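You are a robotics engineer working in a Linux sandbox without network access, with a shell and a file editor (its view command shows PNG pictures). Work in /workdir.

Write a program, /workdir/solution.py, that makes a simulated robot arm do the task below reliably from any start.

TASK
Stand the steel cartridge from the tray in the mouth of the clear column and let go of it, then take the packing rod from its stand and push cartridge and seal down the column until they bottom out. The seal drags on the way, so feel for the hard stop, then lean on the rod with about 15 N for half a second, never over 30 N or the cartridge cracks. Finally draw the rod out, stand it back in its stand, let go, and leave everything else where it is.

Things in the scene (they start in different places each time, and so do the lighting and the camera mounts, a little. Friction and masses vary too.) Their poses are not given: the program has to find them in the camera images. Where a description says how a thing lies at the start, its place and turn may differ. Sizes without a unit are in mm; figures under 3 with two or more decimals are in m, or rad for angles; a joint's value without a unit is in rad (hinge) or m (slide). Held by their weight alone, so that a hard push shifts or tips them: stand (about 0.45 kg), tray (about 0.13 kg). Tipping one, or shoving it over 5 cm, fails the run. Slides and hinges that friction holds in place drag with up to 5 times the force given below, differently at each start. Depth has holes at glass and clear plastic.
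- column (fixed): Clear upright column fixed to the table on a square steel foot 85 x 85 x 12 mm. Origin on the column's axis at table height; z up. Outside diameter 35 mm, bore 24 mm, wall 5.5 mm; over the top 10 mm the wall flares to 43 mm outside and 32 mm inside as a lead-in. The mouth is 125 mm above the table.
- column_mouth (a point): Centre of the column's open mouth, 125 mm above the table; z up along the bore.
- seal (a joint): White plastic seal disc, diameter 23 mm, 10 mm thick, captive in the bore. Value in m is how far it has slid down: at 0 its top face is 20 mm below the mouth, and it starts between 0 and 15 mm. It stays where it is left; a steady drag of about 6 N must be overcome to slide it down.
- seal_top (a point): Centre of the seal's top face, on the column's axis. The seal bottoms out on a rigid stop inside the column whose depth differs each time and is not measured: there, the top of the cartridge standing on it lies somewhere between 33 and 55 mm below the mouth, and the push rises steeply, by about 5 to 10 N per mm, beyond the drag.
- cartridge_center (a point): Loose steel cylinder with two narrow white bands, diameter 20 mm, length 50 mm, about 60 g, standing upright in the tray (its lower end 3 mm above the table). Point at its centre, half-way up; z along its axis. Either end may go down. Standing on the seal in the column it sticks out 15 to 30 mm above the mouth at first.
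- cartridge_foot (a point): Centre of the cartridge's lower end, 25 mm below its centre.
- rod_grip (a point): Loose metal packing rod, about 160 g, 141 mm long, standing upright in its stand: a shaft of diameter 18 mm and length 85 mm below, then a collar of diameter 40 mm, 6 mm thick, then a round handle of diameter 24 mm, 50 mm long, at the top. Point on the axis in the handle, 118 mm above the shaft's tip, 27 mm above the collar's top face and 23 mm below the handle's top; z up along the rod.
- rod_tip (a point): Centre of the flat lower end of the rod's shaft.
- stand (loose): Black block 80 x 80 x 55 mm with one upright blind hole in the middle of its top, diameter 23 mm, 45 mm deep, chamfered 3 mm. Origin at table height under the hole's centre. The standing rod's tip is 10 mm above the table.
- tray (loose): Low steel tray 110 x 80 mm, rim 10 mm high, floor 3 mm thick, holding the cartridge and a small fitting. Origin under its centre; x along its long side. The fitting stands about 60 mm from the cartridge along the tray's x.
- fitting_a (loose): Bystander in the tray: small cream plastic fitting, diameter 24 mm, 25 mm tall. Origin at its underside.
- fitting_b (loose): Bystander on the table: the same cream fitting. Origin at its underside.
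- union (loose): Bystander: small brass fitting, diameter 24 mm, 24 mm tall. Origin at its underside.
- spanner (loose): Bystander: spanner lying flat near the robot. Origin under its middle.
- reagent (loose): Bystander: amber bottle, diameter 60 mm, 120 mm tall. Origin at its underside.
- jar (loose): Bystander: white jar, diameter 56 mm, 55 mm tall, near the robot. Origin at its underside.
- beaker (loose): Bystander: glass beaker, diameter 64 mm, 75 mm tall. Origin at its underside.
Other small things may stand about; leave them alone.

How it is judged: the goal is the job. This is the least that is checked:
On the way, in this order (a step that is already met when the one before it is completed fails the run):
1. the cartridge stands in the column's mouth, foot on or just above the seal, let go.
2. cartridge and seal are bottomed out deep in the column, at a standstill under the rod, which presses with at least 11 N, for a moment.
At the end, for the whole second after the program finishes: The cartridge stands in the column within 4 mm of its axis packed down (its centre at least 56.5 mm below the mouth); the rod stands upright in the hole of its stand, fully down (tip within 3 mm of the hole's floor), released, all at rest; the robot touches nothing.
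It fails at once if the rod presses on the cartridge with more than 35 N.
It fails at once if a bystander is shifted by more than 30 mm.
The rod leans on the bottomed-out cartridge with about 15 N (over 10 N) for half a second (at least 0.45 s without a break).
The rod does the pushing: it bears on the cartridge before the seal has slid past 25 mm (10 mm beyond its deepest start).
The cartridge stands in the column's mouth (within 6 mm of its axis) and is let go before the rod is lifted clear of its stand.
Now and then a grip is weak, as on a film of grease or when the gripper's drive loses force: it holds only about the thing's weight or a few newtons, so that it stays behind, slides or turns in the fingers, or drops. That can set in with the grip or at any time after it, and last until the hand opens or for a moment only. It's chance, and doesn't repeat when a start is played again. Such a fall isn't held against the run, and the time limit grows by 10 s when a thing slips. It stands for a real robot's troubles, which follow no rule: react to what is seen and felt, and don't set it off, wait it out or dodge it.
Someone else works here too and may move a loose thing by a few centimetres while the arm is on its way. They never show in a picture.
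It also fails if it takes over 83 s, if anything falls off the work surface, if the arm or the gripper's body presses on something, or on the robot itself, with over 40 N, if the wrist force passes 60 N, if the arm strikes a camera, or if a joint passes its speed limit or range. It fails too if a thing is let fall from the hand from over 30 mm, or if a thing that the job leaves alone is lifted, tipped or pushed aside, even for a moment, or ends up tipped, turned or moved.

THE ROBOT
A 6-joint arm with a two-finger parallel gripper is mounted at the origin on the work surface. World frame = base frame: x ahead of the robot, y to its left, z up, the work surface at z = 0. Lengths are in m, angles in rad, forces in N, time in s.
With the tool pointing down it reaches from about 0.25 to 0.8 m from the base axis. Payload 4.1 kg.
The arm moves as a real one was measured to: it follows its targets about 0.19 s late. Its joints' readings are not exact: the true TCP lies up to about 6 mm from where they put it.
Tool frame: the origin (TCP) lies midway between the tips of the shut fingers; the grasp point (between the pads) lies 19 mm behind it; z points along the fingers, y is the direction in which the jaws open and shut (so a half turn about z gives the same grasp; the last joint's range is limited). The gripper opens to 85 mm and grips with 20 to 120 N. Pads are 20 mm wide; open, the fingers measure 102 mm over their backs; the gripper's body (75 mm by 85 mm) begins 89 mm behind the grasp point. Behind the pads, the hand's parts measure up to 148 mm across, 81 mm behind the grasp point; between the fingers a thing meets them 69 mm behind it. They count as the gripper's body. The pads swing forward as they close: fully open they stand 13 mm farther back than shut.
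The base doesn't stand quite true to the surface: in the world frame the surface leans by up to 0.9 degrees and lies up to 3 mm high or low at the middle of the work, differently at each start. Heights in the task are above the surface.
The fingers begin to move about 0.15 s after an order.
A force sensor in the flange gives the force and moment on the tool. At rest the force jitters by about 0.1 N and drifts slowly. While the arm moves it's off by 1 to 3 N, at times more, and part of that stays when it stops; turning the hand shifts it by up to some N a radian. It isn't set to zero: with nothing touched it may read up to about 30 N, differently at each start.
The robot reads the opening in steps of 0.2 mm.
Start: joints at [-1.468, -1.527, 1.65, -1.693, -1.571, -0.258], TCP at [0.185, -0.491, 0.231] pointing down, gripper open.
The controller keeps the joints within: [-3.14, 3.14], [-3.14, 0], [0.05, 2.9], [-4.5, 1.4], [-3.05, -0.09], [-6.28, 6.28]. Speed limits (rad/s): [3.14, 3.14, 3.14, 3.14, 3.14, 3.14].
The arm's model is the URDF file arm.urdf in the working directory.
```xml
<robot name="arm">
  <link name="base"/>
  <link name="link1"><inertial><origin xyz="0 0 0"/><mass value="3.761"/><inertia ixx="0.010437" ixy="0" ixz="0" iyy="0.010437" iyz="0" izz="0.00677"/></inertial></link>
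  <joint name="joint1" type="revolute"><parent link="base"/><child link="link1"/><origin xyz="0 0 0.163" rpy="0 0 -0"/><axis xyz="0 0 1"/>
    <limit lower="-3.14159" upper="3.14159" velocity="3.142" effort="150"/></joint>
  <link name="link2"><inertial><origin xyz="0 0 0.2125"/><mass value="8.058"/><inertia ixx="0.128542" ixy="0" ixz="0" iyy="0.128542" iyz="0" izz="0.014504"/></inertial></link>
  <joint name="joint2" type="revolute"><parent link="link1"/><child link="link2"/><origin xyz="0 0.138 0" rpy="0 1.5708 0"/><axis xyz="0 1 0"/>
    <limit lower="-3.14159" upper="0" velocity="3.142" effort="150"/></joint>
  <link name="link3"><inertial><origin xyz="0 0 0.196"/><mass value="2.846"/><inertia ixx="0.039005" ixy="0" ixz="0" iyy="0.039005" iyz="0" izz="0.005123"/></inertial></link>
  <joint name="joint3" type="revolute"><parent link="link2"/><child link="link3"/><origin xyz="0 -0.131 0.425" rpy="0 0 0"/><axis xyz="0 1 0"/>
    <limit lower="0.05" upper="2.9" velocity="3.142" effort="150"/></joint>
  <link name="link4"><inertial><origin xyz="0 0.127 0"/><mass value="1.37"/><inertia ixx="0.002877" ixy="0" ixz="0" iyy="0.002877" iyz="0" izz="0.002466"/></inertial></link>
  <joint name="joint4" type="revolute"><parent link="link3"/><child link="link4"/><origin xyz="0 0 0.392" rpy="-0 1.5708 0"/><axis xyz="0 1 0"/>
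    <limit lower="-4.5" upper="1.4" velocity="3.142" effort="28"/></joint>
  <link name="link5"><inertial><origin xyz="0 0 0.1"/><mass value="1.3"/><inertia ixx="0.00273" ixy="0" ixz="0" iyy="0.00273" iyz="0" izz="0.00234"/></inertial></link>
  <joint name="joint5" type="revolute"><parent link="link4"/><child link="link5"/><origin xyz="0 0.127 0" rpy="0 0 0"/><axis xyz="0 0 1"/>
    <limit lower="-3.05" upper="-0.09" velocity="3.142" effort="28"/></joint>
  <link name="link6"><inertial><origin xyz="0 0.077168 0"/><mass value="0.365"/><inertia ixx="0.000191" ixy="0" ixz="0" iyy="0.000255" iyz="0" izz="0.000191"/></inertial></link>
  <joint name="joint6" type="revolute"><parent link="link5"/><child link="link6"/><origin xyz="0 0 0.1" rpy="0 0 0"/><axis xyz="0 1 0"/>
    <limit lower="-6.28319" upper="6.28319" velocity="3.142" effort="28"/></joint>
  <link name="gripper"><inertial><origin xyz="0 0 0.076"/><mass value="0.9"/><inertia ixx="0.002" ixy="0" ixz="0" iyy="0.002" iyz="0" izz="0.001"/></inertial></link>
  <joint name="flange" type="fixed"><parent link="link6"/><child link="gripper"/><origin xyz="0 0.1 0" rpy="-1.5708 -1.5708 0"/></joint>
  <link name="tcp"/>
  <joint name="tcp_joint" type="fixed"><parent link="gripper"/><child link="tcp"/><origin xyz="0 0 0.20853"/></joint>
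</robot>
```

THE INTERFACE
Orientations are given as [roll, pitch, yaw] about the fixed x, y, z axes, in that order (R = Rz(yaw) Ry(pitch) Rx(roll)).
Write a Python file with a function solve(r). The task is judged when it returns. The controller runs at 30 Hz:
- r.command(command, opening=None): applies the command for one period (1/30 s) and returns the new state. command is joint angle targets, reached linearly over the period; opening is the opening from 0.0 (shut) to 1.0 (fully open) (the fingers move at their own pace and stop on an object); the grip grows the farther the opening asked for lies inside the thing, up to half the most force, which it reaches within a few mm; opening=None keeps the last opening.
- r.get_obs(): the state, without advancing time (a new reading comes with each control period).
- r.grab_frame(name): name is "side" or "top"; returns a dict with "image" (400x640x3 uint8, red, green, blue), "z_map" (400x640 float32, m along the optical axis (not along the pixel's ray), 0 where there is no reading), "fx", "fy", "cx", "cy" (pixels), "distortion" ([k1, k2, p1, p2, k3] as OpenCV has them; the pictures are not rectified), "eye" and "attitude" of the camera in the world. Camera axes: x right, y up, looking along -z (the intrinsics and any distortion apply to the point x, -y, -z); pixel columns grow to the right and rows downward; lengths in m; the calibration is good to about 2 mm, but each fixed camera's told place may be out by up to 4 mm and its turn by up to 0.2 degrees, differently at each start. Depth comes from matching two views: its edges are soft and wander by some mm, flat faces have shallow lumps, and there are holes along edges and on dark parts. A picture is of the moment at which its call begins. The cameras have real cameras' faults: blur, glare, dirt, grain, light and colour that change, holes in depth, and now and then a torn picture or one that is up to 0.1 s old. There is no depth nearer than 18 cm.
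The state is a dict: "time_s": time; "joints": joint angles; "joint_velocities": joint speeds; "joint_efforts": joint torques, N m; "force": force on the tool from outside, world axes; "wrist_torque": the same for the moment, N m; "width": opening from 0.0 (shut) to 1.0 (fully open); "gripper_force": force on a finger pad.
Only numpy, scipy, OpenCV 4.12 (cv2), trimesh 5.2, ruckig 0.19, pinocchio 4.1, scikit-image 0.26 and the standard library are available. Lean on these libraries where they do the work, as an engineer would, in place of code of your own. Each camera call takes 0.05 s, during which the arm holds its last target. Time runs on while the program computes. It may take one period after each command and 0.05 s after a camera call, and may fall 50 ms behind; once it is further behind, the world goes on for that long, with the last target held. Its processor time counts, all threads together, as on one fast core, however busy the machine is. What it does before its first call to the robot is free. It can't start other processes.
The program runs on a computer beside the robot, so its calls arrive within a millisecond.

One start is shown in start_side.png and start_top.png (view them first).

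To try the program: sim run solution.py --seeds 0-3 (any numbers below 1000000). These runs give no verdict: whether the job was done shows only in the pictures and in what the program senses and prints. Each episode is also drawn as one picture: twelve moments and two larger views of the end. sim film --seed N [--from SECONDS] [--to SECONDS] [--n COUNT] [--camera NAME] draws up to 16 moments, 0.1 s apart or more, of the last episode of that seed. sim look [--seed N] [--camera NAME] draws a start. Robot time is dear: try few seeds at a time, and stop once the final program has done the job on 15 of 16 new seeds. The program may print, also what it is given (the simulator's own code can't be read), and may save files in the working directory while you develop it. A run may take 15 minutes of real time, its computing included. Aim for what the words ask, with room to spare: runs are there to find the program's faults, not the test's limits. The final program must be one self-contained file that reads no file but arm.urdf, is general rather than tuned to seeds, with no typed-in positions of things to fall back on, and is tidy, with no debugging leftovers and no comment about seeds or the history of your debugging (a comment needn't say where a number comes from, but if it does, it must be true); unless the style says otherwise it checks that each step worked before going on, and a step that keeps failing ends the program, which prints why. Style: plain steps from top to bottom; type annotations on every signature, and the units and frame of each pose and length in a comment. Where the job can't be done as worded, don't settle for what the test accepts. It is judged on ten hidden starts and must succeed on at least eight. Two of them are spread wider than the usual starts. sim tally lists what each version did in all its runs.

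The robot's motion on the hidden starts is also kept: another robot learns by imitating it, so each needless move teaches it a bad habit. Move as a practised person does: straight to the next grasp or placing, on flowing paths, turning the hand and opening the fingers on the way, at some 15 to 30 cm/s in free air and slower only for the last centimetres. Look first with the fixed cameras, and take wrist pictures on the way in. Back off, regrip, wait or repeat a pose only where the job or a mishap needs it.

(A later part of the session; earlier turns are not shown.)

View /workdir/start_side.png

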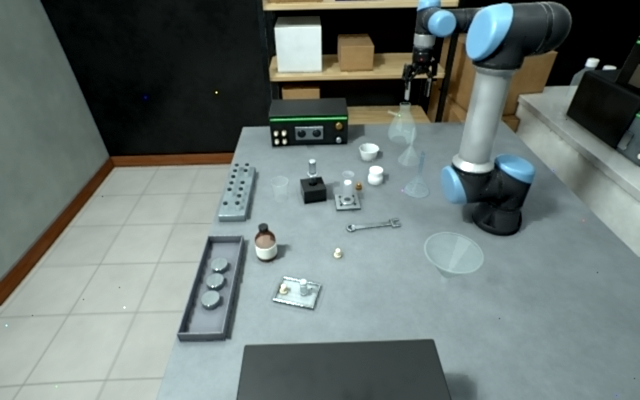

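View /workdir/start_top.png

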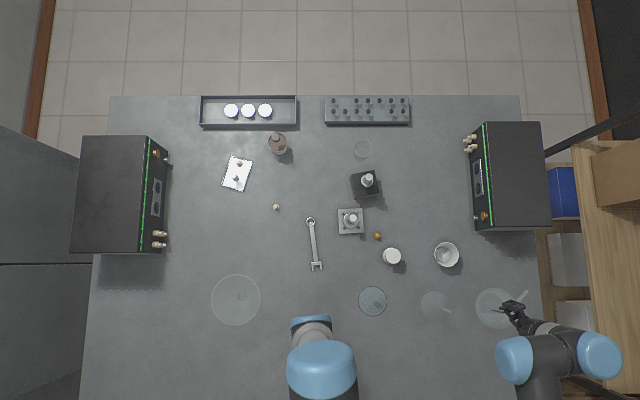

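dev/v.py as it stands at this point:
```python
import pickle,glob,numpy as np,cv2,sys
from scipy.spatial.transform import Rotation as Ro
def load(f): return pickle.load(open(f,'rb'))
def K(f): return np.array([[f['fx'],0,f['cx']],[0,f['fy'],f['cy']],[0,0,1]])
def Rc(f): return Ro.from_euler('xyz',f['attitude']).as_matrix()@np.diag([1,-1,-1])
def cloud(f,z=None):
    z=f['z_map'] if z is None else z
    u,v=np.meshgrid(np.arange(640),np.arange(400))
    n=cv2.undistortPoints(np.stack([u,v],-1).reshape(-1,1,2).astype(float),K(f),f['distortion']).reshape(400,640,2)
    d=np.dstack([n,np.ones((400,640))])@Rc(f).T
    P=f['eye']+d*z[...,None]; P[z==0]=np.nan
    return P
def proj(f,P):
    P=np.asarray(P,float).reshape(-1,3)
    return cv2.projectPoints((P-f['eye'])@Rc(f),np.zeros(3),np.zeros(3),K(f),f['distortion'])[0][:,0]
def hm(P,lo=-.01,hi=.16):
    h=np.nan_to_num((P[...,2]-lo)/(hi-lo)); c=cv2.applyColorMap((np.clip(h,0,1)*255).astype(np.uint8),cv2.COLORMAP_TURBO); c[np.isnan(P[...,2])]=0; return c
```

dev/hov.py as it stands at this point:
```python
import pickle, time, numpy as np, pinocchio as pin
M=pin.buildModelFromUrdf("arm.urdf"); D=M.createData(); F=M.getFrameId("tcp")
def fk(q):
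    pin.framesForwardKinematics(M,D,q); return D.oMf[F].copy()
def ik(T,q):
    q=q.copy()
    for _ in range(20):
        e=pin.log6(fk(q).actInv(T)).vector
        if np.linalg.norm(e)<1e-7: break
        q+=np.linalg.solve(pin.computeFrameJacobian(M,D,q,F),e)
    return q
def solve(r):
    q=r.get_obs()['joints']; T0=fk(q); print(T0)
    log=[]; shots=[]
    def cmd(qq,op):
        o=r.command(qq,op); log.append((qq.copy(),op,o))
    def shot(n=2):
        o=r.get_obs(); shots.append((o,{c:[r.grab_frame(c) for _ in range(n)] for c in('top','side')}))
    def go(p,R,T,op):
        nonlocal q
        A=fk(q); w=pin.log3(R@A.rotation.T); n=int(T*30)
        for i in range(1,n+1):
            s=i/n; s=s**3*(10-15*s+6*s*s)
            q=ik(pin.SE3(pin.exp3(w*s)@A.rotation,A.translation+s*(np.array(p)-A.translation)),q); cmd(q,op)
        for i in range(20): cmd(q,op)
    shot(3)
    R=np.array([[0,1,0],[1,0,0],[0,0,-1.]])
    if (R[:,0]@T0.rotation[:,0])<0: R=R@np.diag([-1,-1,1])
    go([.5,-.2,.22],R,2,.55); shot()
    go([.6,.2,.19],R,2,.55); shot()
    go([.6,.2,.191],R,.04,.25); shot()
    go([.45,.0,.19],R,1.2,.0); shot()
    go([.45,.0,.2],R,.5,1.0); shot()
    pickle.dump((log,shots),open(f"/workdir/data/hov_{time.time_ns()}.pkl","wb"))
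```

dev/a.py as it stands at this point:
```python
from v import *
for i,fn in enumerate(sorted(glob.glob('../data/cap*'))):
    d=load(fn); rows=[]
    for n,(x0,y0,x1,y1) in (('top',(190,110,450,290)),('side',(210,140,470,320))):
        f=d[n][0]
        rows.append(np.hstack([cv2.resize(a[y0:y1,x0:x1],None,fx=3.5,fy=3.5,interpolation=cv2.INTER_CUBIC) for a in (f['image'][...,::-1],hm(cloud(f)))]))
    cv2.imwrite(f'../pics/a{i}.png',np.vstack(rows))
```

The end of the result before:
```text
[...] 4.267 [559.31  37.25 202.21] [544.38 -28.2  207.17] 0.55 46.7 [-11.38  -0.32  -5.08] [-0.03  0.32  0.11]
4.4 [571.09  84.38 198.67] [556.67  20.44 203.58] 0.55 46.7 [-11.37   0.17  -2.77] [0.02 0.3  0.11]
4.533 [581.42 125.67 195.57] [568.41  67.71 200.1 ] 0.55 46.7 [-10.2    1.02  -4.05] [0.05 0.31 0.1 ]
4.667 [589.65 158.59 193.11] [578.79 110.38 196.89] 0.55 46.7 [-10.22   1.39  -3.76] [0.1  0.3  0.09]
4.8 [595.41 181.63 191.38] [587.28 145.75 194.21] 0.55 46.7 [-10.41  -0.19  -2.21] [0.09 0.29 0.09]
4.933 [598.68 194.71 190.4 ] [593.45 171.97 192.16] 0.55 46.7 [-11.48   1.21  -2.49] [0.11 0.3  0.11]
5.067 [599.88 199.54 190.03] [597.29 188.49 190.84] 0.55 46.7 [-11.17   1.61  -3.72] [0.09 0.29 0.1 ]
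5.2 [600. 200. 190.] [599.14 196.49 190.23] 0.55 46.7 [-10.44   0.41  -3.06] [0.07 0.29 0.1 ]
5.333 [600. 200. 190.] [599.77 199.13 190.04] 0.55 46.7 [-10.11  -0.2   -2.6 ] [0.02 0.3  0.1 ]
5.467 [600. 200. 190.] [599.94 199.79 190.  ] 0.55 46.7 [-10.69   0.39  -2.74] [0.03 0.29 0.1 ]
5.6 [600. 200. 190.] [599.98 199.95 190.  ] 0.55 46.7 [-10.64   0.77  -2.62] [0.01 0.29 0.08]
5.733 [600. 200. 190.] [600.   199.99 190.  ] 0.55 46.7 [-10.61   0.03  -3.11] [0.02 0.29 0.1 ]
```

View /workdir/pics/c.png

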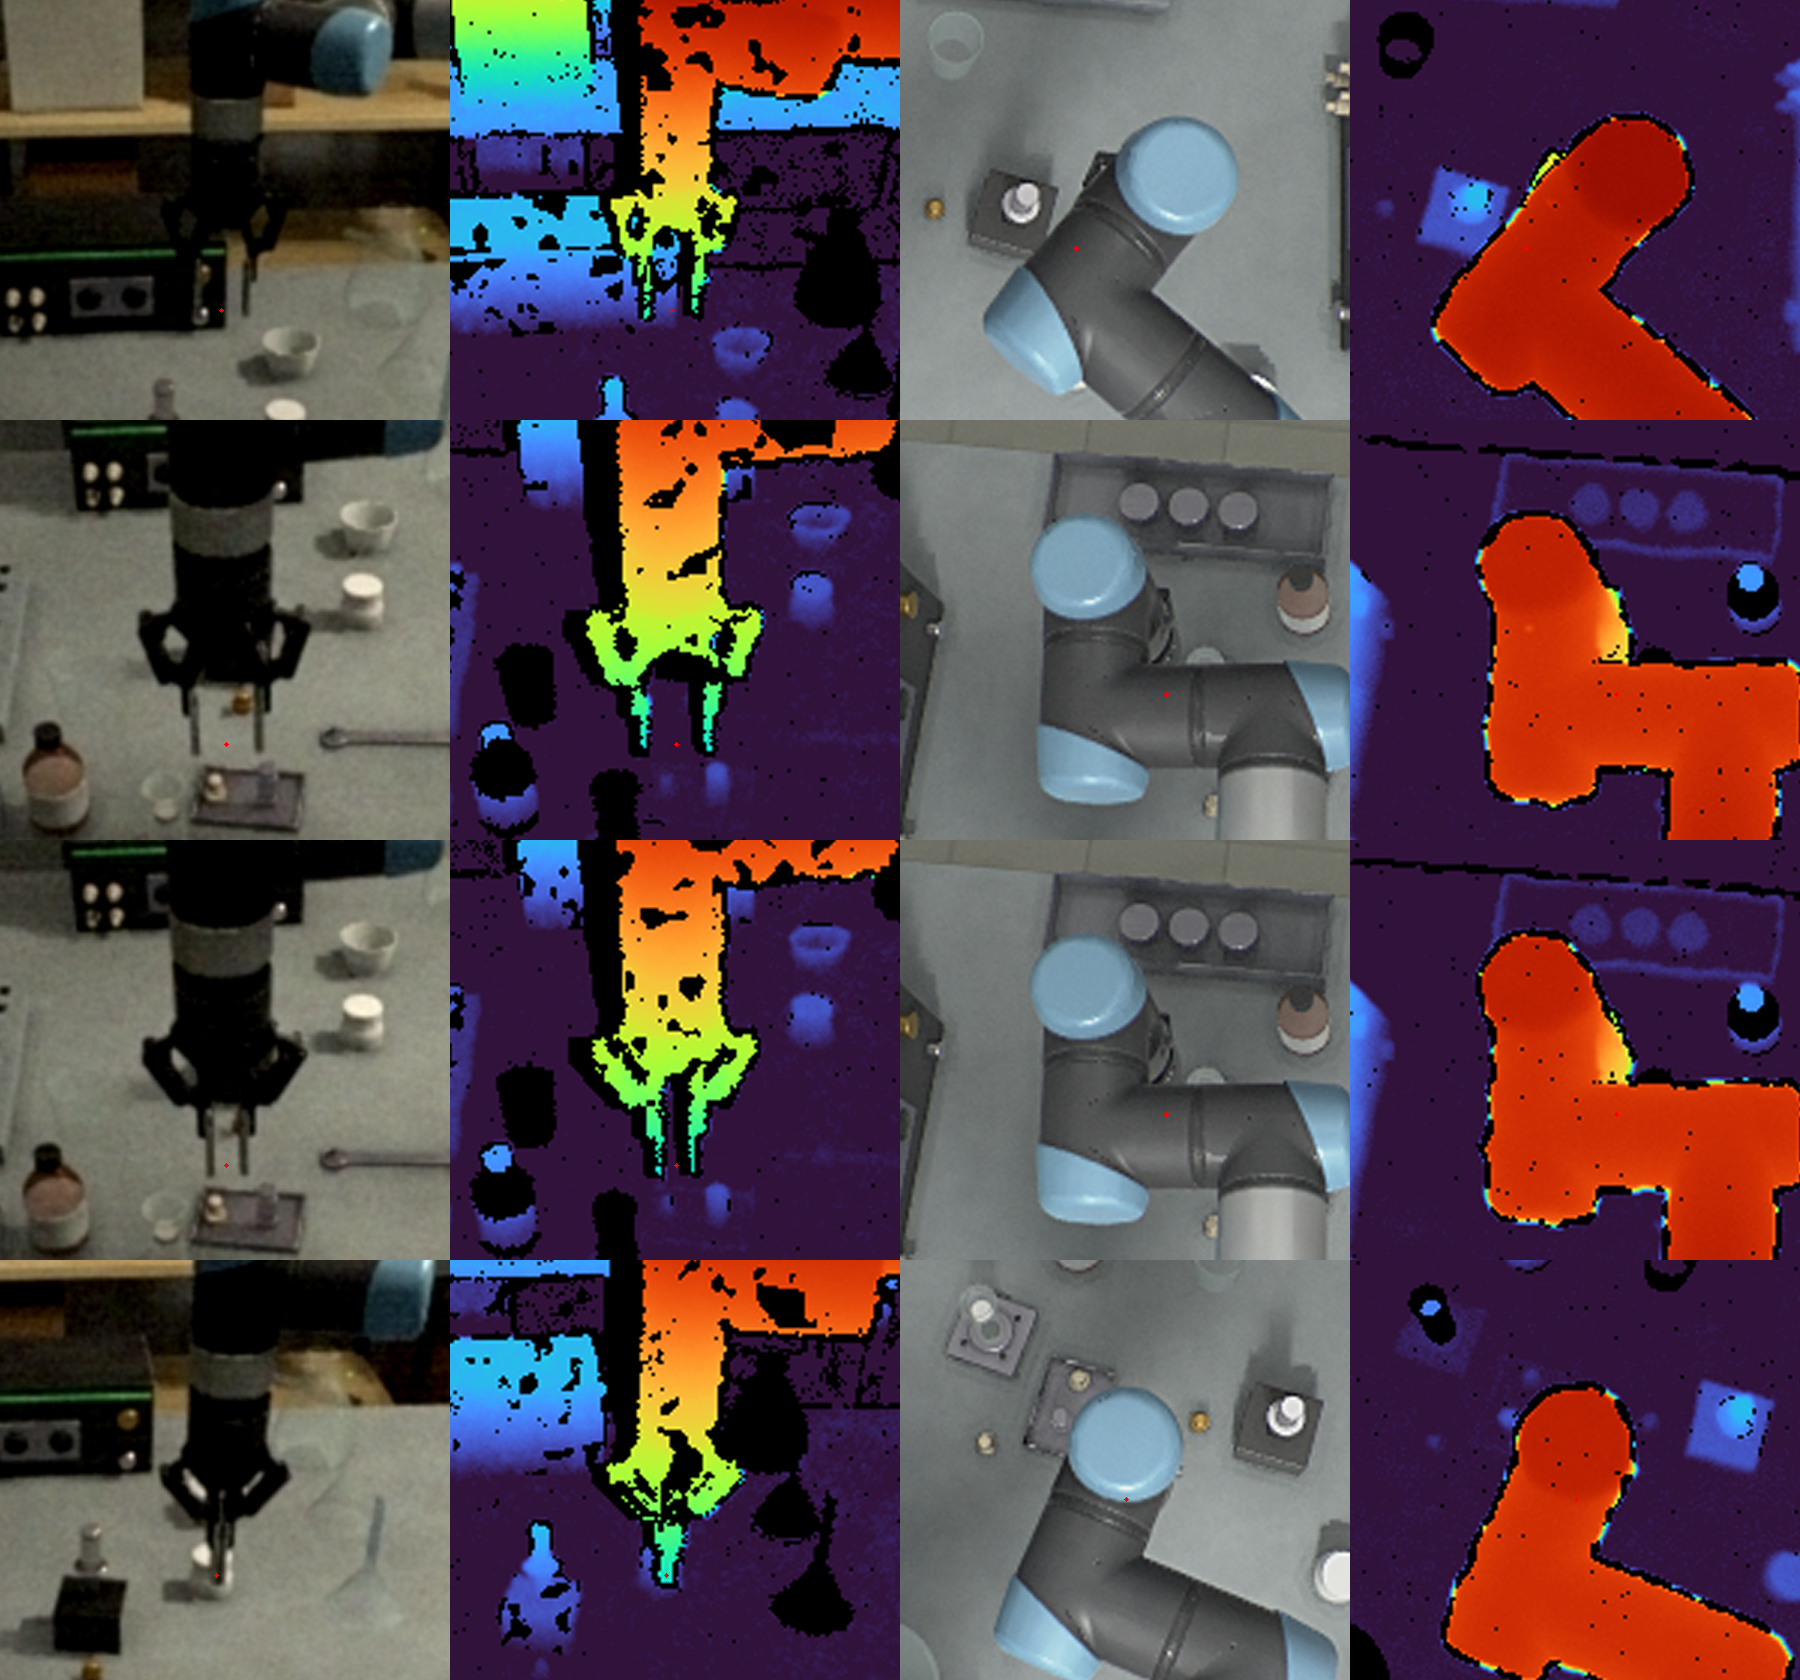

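```bash
cd /workdir/dev; cat > d.py <<'E'
from v import *
import sys,os; sys.path.insert(0,os.getcwd()); os.chdir('..'); from hov import fk
from scipy.optimize import least_squares
np.set_printoptions(precision=1,suppress=True,linewidth=200)
W=900
can=np.full((W,2*W,3),255,np.uint8)
for si,fn in enumerate(sorted(glob.glob('data/hov*'))):
    log,shots=load(fn)
    for k,(o,d) in enumerate(shots):
        T=fk(o['joints'])
        for f,g in zip(d['top'][:2],d['side'][:2]):
            P=(cloud(f)-T.translation); L=P@T.rotation
            rad=np.hypot(L[...,0],L[...,1]); h=-L[...,2]
            im=f['image'].astype(float); blue=(im[...,2]-im[...,0])/(im.sum(-1)+1)
            top=np.nanmedian(h[(rad<.02)])
            m=(rad<.055)&(h>top-.004)
            c=P[m].mean(0)
            Q=cloud(g)-T.translation
            out=[]
            for lo,hi in ((.14,.19),(.205,.23),(.245,.28)):
                m2=(np.hypot(Q[...,0],Q[...,1])<.05)&(Q[...,2]>lo)&(Q[...,2]<hi)
                S=Q[m2]
                if len(S)<20: continue
                s=least_squares(lambda x:np.hypot(S[:,0]-x[0],S[:,1]-x[1])-x[2],[0,0,.038],loss='soft_l1',f_scale=.002).x
                out.append(s*1e3)
            print(si,k,'cap',c*1e3,round(top*1e3,1),m.sum(),*out)
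            if si==0 and k in(2,3):
                mm=(rad<.07)&(h>.3)
                for a,b in zip(rad[mm],h[mm]): cv2.circle(can,(int(a*8000),int(W-(b-.33)*8000)),1,(0,0,0),-1)
                r2=np.hypot(Q[...,0],Q[...,1]); mm=(r2<.09)&(Q[...,2]>-.02)
                for a,b in zip(r2[mm],Q[...,2][mm]): cv2.circle(can,(int(W+a*4000),int(W-(b+.02)*2500)),1,(0,0,0),-1)
cv2.imwrite('pics/d.png',can)
E
python d.py
```

View /workdir/pics/d.png

```text
0 0 cap [  1.    5.3 358.5] 358.5 1130 [ 0.8 -7.2 37.2] [ 2.1 -1.6 34.4] [-5.  -8.  43.1]
0 0 cap [  0.8   5.1 358.6] 358.7 1116 [ 1.6 -5.1 36.6] [ 1.5 -5.6 36.6] [-2.4 -4.4 39.6]
0 1 cap [ -4.8   0.3 358.1] 358.6 904 [ 2.2 -2.4 35.6] [ 3.8 -2.1 34.9] [-0.1 -2.3 37. ]
0 1 cap [ -4.7   0.9 358.3] 358.7 907 [ 1.3  0.6 33. ] [ 2.5 -0.  33.3] [-2.3 -6.5 40.8]
0 2 cap [ -4.9  -3.5 356.9] 357.3 737 [ 1.4 -3.3 36.7] [ 1.7 -0.6 35. ] [ 2.5 -1.1 36.4]
0 2 cap [ -4.6  -2.9 357. ] 357.4 735 [ 1.3 -2.3 36.7] [ 1.5 -3.8 38. ] [ 2.1 -1.2 36.6]
0 3 cap [ -4.5  -2.9 357.1] 357.5 722 [ 0.9 -3.5 37.3] [ 0.9 -1.5 35.9] [ 2.4 -1.9 36.6]
0 3 cap [ -4.5  -3.3 356.9] 357.2 728 [ 2.  -2.5 36.9] [ 1.4 -3.  36.6] [ 2.1 -3.1 37.4]
0 4 cap [ -4.   -0.7 358.3] 358.8 896 [-0.1 -0.6 34.3] [ 0.6 -1.7 35.9] [ 0.9 -2.5 36.9]
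0 4 cap [ -4.4  -0.5 358.4] 359.0 894 [ 0.6 -3.  35.9] [ 0.8 -1.6 36. ] [ 0.8 -1.1 36.1]
0 5 cap [ -4.2  -0.9 358.3] 358.9 932 [ 0.2 -3.9 36.5] [ 2.3  0.2 35.4] [ 1.7 -4.2 37.5]
0 5 cap [ -4.6  -0.2 358.5] 359.0 920 [ 0.3 -9.6 39.4] [ 1.9 -0.1 34.6] [-1.1 -4.2 39. ]
1 0 cap [ -0.2   9.4 360.3] 360.2 1218 [ 3.8  0.6 37.5] [-2.2  2.8 38. ] [ 1.7  2.8 38.7]
1 0 cap [ -0.    9.2 360.5] 360.4 1207 [ 4.7  3.9 35.4] [-1.6  1.3 37.6] [ 1.1 -1.2 41.4]
1 1 cap [ -3.8   2.9 360.6] 361.0 930 [ 0.5  0.5 35.5] [-0.4  1.6 36. ] [ 4.1  6.2 34. ]
1 1 cap [ -3.7   2.7 360.7] 361.1 945 [ 1.4  0.9 35.1] [-0.   2.8 35.4] [ 2.7  3.7 35.4]
1 2 cap [ -3.9  -3.1 360.2] 360.8 780 [ 0.   0.1 36.7] [ 1.   1.9 36.2] [ 1.9  0.9 37.3]
1 2 cap [ -3.3  -2.9 360.3] 360.8 774 [ 0.2  0.3 36.5] [ 1.1  1.7 35.5] [ 1.7  1.2 36.8]
1 3 cap [ -4.2  -3.1 360.2] 360.7 788 [ 0.8  0.3 36.5] [ 0.5  2.7 35.4] [ 1.3  1.3 37.3]
1 3 cap [ -3.7  -3.2 360. ] 360.3 781 [ 0.1  2.2 35.1] [ 0.  -1.7 38.3] [ 1.7  1.8 36.6]
1 4 cap [ -2.6   0.8 361.3] 361.8 924 [ 0.8  2.5 35. ] [ 1.8  3.7 34.8] [ 0.8 -0.1 38.5]
1 4 cap [ -2.4   0.1 361.3] 361.8 931 [ 1.9  1.6 35.9] [ 2.   3.6 34.7] [ 0.9  0.8 38.5]
1 5 cap [ -2.7   1.1 361.2] 361.8 946 [ 2.4 -0.2 38.3] [ 1.   2.9 35.2] [ 1.   1.2 37.1]
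1 5 cap [ -2.7   1.  361.2] 361.7 957 [ 0.4  1.  36.9] [ 0.8  0.7 37.2] [ 1.3  2.1 36.7]
2 0 cap [ -0.    3.4 362.4] 362.6 1332 [-1.3 -3.1 37. ] [ 0.3  2.7 32.3] [-4.7 -2.2 39.3]
2 0 cap [  0.1   3.6 362.5] 362.6 1328 [-1.8  0.1 33.8] [-2.9  1.6 33.6] [-3.   4.1 32.4]
2 1 cap [ -3.    1.6 361.4] 361.8 977 [ 0.2  0.7 32.7] [-0.3 -0.4 35.2] [-1.9 -5.6 40.7]
2 1 cap [ -3.5   1.2 361.7] 362.2 956 [-1.4  2.6 32.7] [-2.6  0.2 36.4] [-0.2 -4.1 39.4]
2 2 cap [ -4.2  -1.9 359.6] 360.0 793 [ 0.4 -0.1 35.8] [-0.2  1.3 34.2] [ 0.3 -0.5 38. ]
2 2 cap [ -3.9  -1.6 359.7] 360.1 821 [ 0.7  0.4 36. ] [ 0.3  2.3 34.1] [ 0.6 -0.3 37.2]
2 3 cap [ -4.4  -2.3 359.7] 360.1 811 [ 0.1  0.3 35.2] [-0.3  1.3 35. ] [ 0.2 -0.6 37.6]
2 3 cap [ -4.2  -2.3 359.8] 360.2 800 [ 0.2  2.3 34. ] [-0.1 -0.1 35.5] [-0.9 -1.5 38.4]
2 4 cap [ -4.1  -0.6 361.5] 362.1 951 [-1.6 -3.1 37.7] [-0.7 -1.8 36.7] [-0.5  2.  35.3]
2 4 cap [ -4.   -0.9 361.6] 362.2 956 [-1.   0.7 34.9] [-0.1 -1.2 36. ] [-2.  -1.8 39.2]
2 5 cap [ -4.1  -0.4 361.3] 361.7 987 [-0.5 -0.6 35.6] [-0.2 -1.6 36.1] [-1.3 -2.  38.5]
2 5 cap [ -4.1  -1.  361.6] 362.2 965 [-1.3 -1.1 36.7] [-1.5 -1.3 36.2] [-1.3 -0.4 37.3]
```

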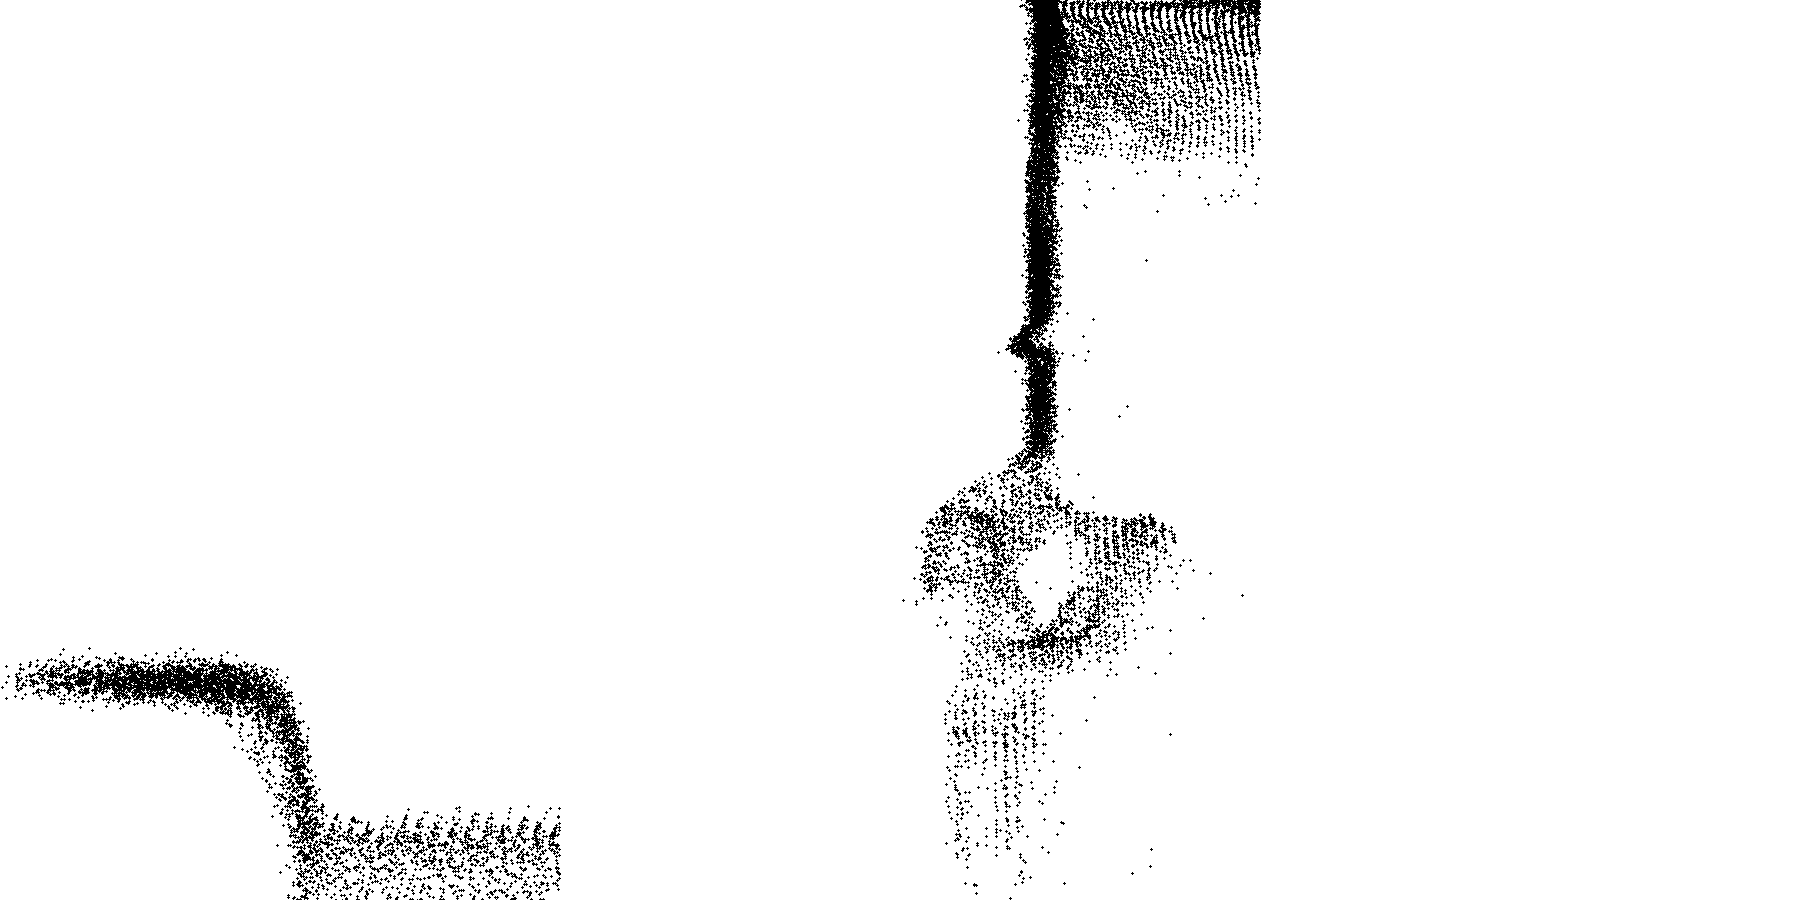

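```bash
cd /workdir/dev; cat > per.py <<'E'
from __future__ import annotations
from dataclasses import dataclass
import cv2, numpy as np, pinocchio as pin
from scipy.optimize import least_squares
Array=np.ndarray
MIDDLE=np.array([.5,0,0]); UP=np.array([0,0,1.])
BLUR=1.1
def levelled(plane):
    n=np.array([-plane[0],-plane[1],1.]); rot=pin.Quaternion.FromTwoVectors(UP,n).matrix()
    return pin.SE3(rot,MIDDLE+plane[2]*UP-rot@MIDDLE)
def merge(frames):
    z=np.stack([f['z_map'] for f in frames]); n=(z>0).sum(0)
    return np.where(2*n>len(z),z.sum(0)/np.maximum(n,1),0).astype(np.float32)
class Camera:
    def __init__(s,f,depth):
        s.k=np.array([[f['fx'],0,f['cx']],[0,f['fy'],f['cy']],[0,0,1]]); s.dist=np.asarray(f['distortion'],float)
        g=np.mgrid[:400,:640][::-1].reshape(2,-1).T.astype(np.float32)
        rays=np.c_[cv2.undistortPoints(g[:,None],s.k,s.dist)[:,0],np.ones(len(g))]
        R=pin.rpy.rpyToMatrix(np.asarray(f['attitude'],float))@np.diag([1.,-1,-1])
        p=(f['eye']+rays[::3]@R.T*depth.reshape(-1,1)[::3])-MIDDLE
        p=p[(abs(p)<[.3,.45,.03]).all(1)]; A=np.c_[p[:,:2],np.ones(len(p))]; k=np.ones(len(p),bool)
        for t in (.012,.006,.004,.004):
            s.plane=np.linalg.lstsq(A[k],p[k,2],rcond=None)[0]; k=abs(p[:,2]-A@s.plane)<t
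        T=levelled(s.plane).actInv(pin.SE3(R,np.asarray(f['eye'],float)))
        s.eye=T.translation.copy(); s.rot=T.rotation.copy(); s.rays=(rays@s.rot.T).reshape(400,640,3).astype(np.float32)
    def project(s,P):
        c=(np.reshape(P,(-1,3))-s.eye)@s.rot
        return cv2.projectPoints(c,np.zeros(3),np.zeros(3),s.k,s.dist)[0][:,0]
    def points(s,depth,w=np.s_[:,:]):
        return s.eye+s.rays[w]*np.where(depth[w]>0,depth[w],np.nan)[...,None]
    def window(s,xy,rad,z0,z1):
        c=np.array([[xy[0]+a*rad,xy[1]+b*rad,z] for a in(-1,1) for b in(-1,1) for z in(z0,z1)])
        p=s.project(c); lo=np.clip(p.min(0),0,[636,396]).astype(int); hi=np.clip(p.max(0)+2,lo+4,[640,400]).astype(int)
        return np.s_[lo[1]:hi[1],lo[0]:hi[0]]
# solids: (shape, half, z0, z1)
CART=[('o',.010,.003,.053)]
STAND=[('s',.04,0,.055)]
ROD=[('o',.009,.055,.095),('o',.02,.095,.101),('o',.012,.101,.151)]
TUBE=[('o',.0175,.012,.120),('o',.0205,.120,.125)]
FOOT=[('s',.0425,0,.012)]
def cast(eye,d,solids,pose):
    e=(eye-[pose[0],pose[1],0]).astype(np.float32); dx,dy,dz=d
    best=np.full(dx.shape,np.inf,np.float32)
    for sh,h,z0,z1 in solids:
        near=(z1-e[2])/dz; far=(z0-e[2])/dz
        if sh=='o':
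            a=dx*dx+dy*dy; mid=-(e[0]*dx+e[1]*dy)/a; q=(h*h-(e[0]*dy-e[1]*dx)**2/a)/a
            r=np.sign(q)*np.sqrt(abs(q)); near=np.maximum(near,mid-r); far=np.minimum(far,mid+r)
        else:
            for ang in (pose[2],pose[2]+np.pi/2):
                c,s_=float(np.cos(ang)),float(np.sin(ang)); du=c*dx+s_*dy+1e-9; mid=-(c*e[0]+s_*e[1])/du; r=h/abs(du)
                near=np.maximum(near,mid-r); far=np.minimum(far,mid+r)
        best=np.where(near<far,np.minimum(best,near),best)
    return best
def fit(cam,depth,solids,guess,clear=False,blur=BLUR,dbg=False):
    w=cam.window(guess,max(s[1] for s in solids)*1.2+.012,min(s[2] for s in solids),max(s[3] for s in solids))
    seen=depth[w]; d=cv2.resize(cam.rays[w],None,fx=3,fy=3).transpose(2,0,1).copy(); table=(-cam.eye[2]/d[2]).astype(np.float32)
    def res(p):
        z=cast(cam.eye,d,solids,p)
        if clear:
            m=cv2.resize(np.isfinite(z).astype(np.float32),seen.shape[::-1],interpolation=cv2.INTER_AREA)
            return cv2.GaussianBlur(m-(seen==0),(0,0),1).ravel()*.02
        z=cv2.GaussianBlur(cv2.resize(np.minimum(z,table),seen.shape[::-1],interpolation=cv2.INTER_AREA),(0,0),blur)
        return np.where(seen>0,z-seen,0).ravel()
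    st=np.array([.001,.001,.03])[:len(guess)]
    def jac(p): return np.stack([(res(p+v)-res(p-v))/(2*v.sum()) for v in np.diag(st)],1).astype(float)
    s=least_squares(lambda p:res(p).astype(float),guess,jac,loss='cauchy',f_scale=.008,x_scale=st,max_nfev=12,xtol=1e-4,ftol=1e-3)
    if dbg: return s.x,s.cost,s.fun.reshape(seen.shape)
    return s.x
GRID=.002
XS=np.arange(.2,.9,GRID); YS=np.arange(-.52,.52,GRID)
def plan_view(cam,img,z):
    X,Y=np.meshgrid(XS[::10],YS[::10],indexing='ij')
    X,Y=np.meshgrid(XS,YS,indexing='ij')
    c=(np.stack([X,Y,np.full_like(X,z)],-1)-cam.eye)@cam.rot
    Hm=cam.rot.T@np.c_[[0,GRID,0],[GRID,0,0],np.array([XS[0],YS[0],z])-cam.eye]
    mx,my=cv2.initUndistortRectifyMap(cam.k,cam.dist,np.linalg.inv(Hm),np.eye(3),(len(YS),len(XS)),cv2.CV_32FC1)
    return cv2.remap(img,mx,my,cv2.INTER_NEAREST)
def share(mask,r0,r1):
    n=int(r1/GRID); r=np.hypot(*np.mgrid[-n:n+1,-n:n+1])*GRID; k=((r>=r0)&(r<=r1)).astype(np.float32)
    return cv2.filter2D(mask.astype(np.float32),-1,k/k.sum())
def peak(score):
    score=cv2.GaussianBlur(score,(0,0),1.5)
    i,j=np.unravel_index(score.argmax(),score.shape); s2=score.copy(); s2[max(i-25,0):i+25,max(j-25,0):j+25]=0
    return np.array([XS[i],YS[j]]),score[i,j],s2.max()
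def between(h,a,b): return (h>a)&(h<b)
def find(top,depth):
    H=top.points(depth)[...,2].astype(np.float32)
    h=plan_view(top,H,.012); col=share(between(h,.007,.018),.026,.041)*share(~(plan_view(top,H,.06)<.07),0,.015)
    h=plan_view(top,H,.053)
    cart=share(between(h,.036,.062),0,.007)*share(h<.02,.024,.034)
    stand=share(between(h,.047,.063),.02,.038)*share(~(h>.045),.058,.066)
    return peak(col),peak(cart),peak(stand)
E
cat > e.py <<'E'
from v import load,glob
from per import *
import time
np.set_printoptions(precision=1,suppress=True,linewidth=220)
caps=[load(f) for f in sorted(glob.glob('../data/cap*'))]+[load(f)[1][0][1] for f in sorted(glob.glob('../data/hov*'))]
rows=[]
for d in caps:
    Z={n:merge(d[n][:3]) for n in d}; t=time.time(); C={n:Camera(d[n][0],Z[n]) for n in d}; t1=time.time()
    col,cart,stand=find(C['top'],Z['top']); t2=time.time()
    print([(np.round(a[1],2).item(),np.round(a[2],2).item()) for a in (col,cart,stand)],t1-t,t2-t1)
    row=[]
    for name,sol,g,cl in (('cart',CART,cart[0],0),('stand',STAND+ROD,np.r_[stand[0],0],0),('tube',TUBE,col[0],1),('foot',FOOT,np.r_[col[0],0],0)):
        out=[]
        for n in ('top','side'):
            t=time.time();x,c,r=fit(C[n],Z[n],sol,g,cl,dbg=True); t=time.time()-t;out.append(x)
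            sd=np.std([fit(C[n],f['z_map'],sol,g,cl)[:2] for f in d[n]],0)
            bl=[fit(C[n],Z[n],sol,x,cl,blur=b,dbg=True)[1] for b in(.6,.8,1,1.2,1.4,1.7)]
            out.append((sd*1e3,round(t*1e3),(.6,.8,1,1.2,1.4,1.7)[np.argmin(bl)]))
            row.append(cv2.resize(cv2.applyColorMap(np.clip(128+r*6000,0,255).astype(np.uint8),cv2.COLORMAP_TURBO),(200,200),interpolation=0))
        print('  ',name,out[0][:2]*1e3,'side-top',(out[2]-out[0])[:2]*1e3,out[1],out[3])
    rows.append(np.hstack(row))
cv2.imwrite('../pics/e.png',np.vstack(rows))
E
OMP_NUM_THREADS=1 python e.py
```

View /workdir/pics/e.png

```text
[(0.7300000190734863, 0.07000000029802322), (0.9300000071525574, 0.699999988079071), (0.699999988079071, 0.28999999165534973)] 0.1792290210723877 0.35057497024536133
   cart [ 654.4 -202.7] side-top [0.2 1.1] (array([0.5, 0.4]), 18, 1) (array([0.6, 0.9]), 8, 0.8)
   stand [552.4 261.7] side-top [2.6 1.8] (array([0.4, 0.4]), 78, 0.8) (array([0.4, 0.1]), 211, 0.6)
   tube [606.1  41.5] side-top [ 1.  -1.6] (array([0., 0.]), 7, 0.6) (array([0.2, 0.4]), 7, 0.6)
   foot [605.9  41.9] side-top [1.2 0.3] (array([0.7, 0.4]), 13, 0.8) (array([0.6, 1. ]), 10, 0.8)
[(0.7799999713897705, 0.05999999865889549), (0.8700000047683716, 0.6700000166893005), (0.7099999785423279, 0.3100000023841858)] 0.1224966049194336 0.2947852611541748
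   cart [623.6 139.5] side-top [-1.4  5.9] (array([0.3, 0.3]), 7, 1) (array([0.6, 0.5]), 9, 0.8)
   stand [ 673.9 -139.4] side-top [-1.3  6.1] (array([0.3, 0.3]), 37, 0.8) (array([0.4, 0.5]), 73, 0.6)
   tube [ 461.6 -136.9] side-top [-2.2  2. ] (array([0.1, 0.1]), 13, 0.6) (array([0.2, 0.8]), 13, 0.6)
   foot [ 460.7 -136.4] side-top [0. 6.] (array([0.2, 0.5]), 11, 0.8) (array([0.8, 1.2]), 17, 0.6)
[(0.7699999809265137, 0.07000000029802322), (0.8899999856948853, 0.6800000071525574), (0.7200000286102295, 0.28999999165534973)] 0.09792757034301758 0.25986576080322266
   cart [604.8 167.8] side-top [-4.4 -0.2] (array([0.9, 0.8]), 4, 1) (array([0.5, 0.5]), 8, 0.8)
   stand [542.8 -99.7] side-top [-5.1  0. ] (array([0.5, 0.2]), 57, 0.8) (array([0.3, 0.5]), 79, 0.6)
   tube [494.4  67.4] side-top [-7. -5.] (array([0.1, 0. ]), 12, 0.6) (array([0.2, 0.8]), 14, 0.6)
   foot [492.9  67.2] side-top [-4.6 -3.1] (array([0.2, 0.4]), 17, 0.8) (array([0.9, 0.7]), 14, 0.8)
[(0.7400000095367432, 0.07000000029802322), (0.9300000071525574, 0.7799999713897705), (0.7200000286102295, 0.30000001192092896)] 0.11262965202331543 0.3093893527984619
   cart [444.5 299.5] side-top [ 4.3 -6.9] (array([0.3, 0.6]), 6, 1) (array([0.3, 0.5]), 9, 1)
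   stand [662.2 -83.1] side-top [ 3.  -6.9] (array([0.2, 0.2]), 57, 0.8) (array([0.3, 0.4]), 48, 0.6)
   tube [ 475.1 -243.8] side-top [  1.5 -12.2] (array([0. , 0.1]), 9, 0.6) (array([0.2, 0.9]), 15, 0.6)
   foot [ 474.4 -242.5] side-top [ 3.5 -7.8] (array([0.4, 0.3]), 16, 0.8) (array([0.8, 0.5]), 15, 0.6)
[(0.7599999904632568, 0.05999999865889549), (0.8199999928474426, 0.6499999761581421), (0.6899999976158142, 0.2800000011920929)] 0.10641121864318848 0.3082275390625
   cart [550.9  84.4] side-top [ 2.5 -0.4] (array([0.4, 0.7]), 9, 1) (array([0.5, 0.9]), 8, 0.8)
   stand [ 561.9 -160.7] side-top [ 4.5 -0.5] (array([0. , 0.3]), 75, 0.8) (array([0.4, 0.6]), 96, 0.6)
   tube [652.8 176.8] side-top [ 1.5 -3.2] (array([0.2, 0.1]), 21, 0.6) (array([0.1, 0.3]), 40, 0.6)
   foot [651.2 177.1] side-top [ 3.8 -1. ] (array([0.6, 0.3]), 37, 0.6) (array([0.8, 0.7]), 28, 0.8)
[(0.7400000095367432, 0.07000000029802322), (0.8799999952316284, 0.6899999976158142), (0.7099999785423279, 0.2800000011920929)] 0.17404842376708984 0.4767751693725586
   cart [ 458.7 -201. ] side-top [4.  9.1] (array([0.6, 0.4]), 10, 1) (array([0.6, 0.9]), 13, 0.8)
   stand [681.2 190.6] side-top [1.4 3. ] (array([0.2, 0.3]), 85, 0.8) (array([0.1, 0.1]), 148, 0.6)
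   tube [581.1  72.7] side-top [ 0.7 -0.4] (array([0.1, 0.1]), 16, 0.6) (array([0.2, 0.5]), 11, 0.6)
   foot [579.2  73. ] side-top [2.5 2.8] (array([0.5, 0.3]), 11, 0.8) (array([0.2, 0.6]), 9, 0.8)
[(0.7799999713897705, 0.10000000149011612), (0.8999999761581421, 0.6700000166893005), (0.7400000095367432, 0.2800000011920929)] 0.14089274406433105 0.4045889377593994
   cart [ 644.5 -203.1] side-top [-0.5  4.6] (array([0.2, 0.5]), 12, 1) (array([0.7, 0.9]), 12, 0.8)
   stand [588.2 154.4] side-top [2.2 0.1] (array([0.4, 0.5]), 106, 0.8) (array([0.1, 0.4]), 128, 0.6)
   tube [528. -44.] side-top [ 0.  -2.3] (array([0., 0.]), 17, 0.6) (array([0.1, 0.4]), 19, 0.6)
   foot [526.6 -43.7] side-top [ 4.3 -0.4] (array([0.1, 0.5]), 24, 0.8) (array([0.7, 0.4]), 18, 0.6)
```

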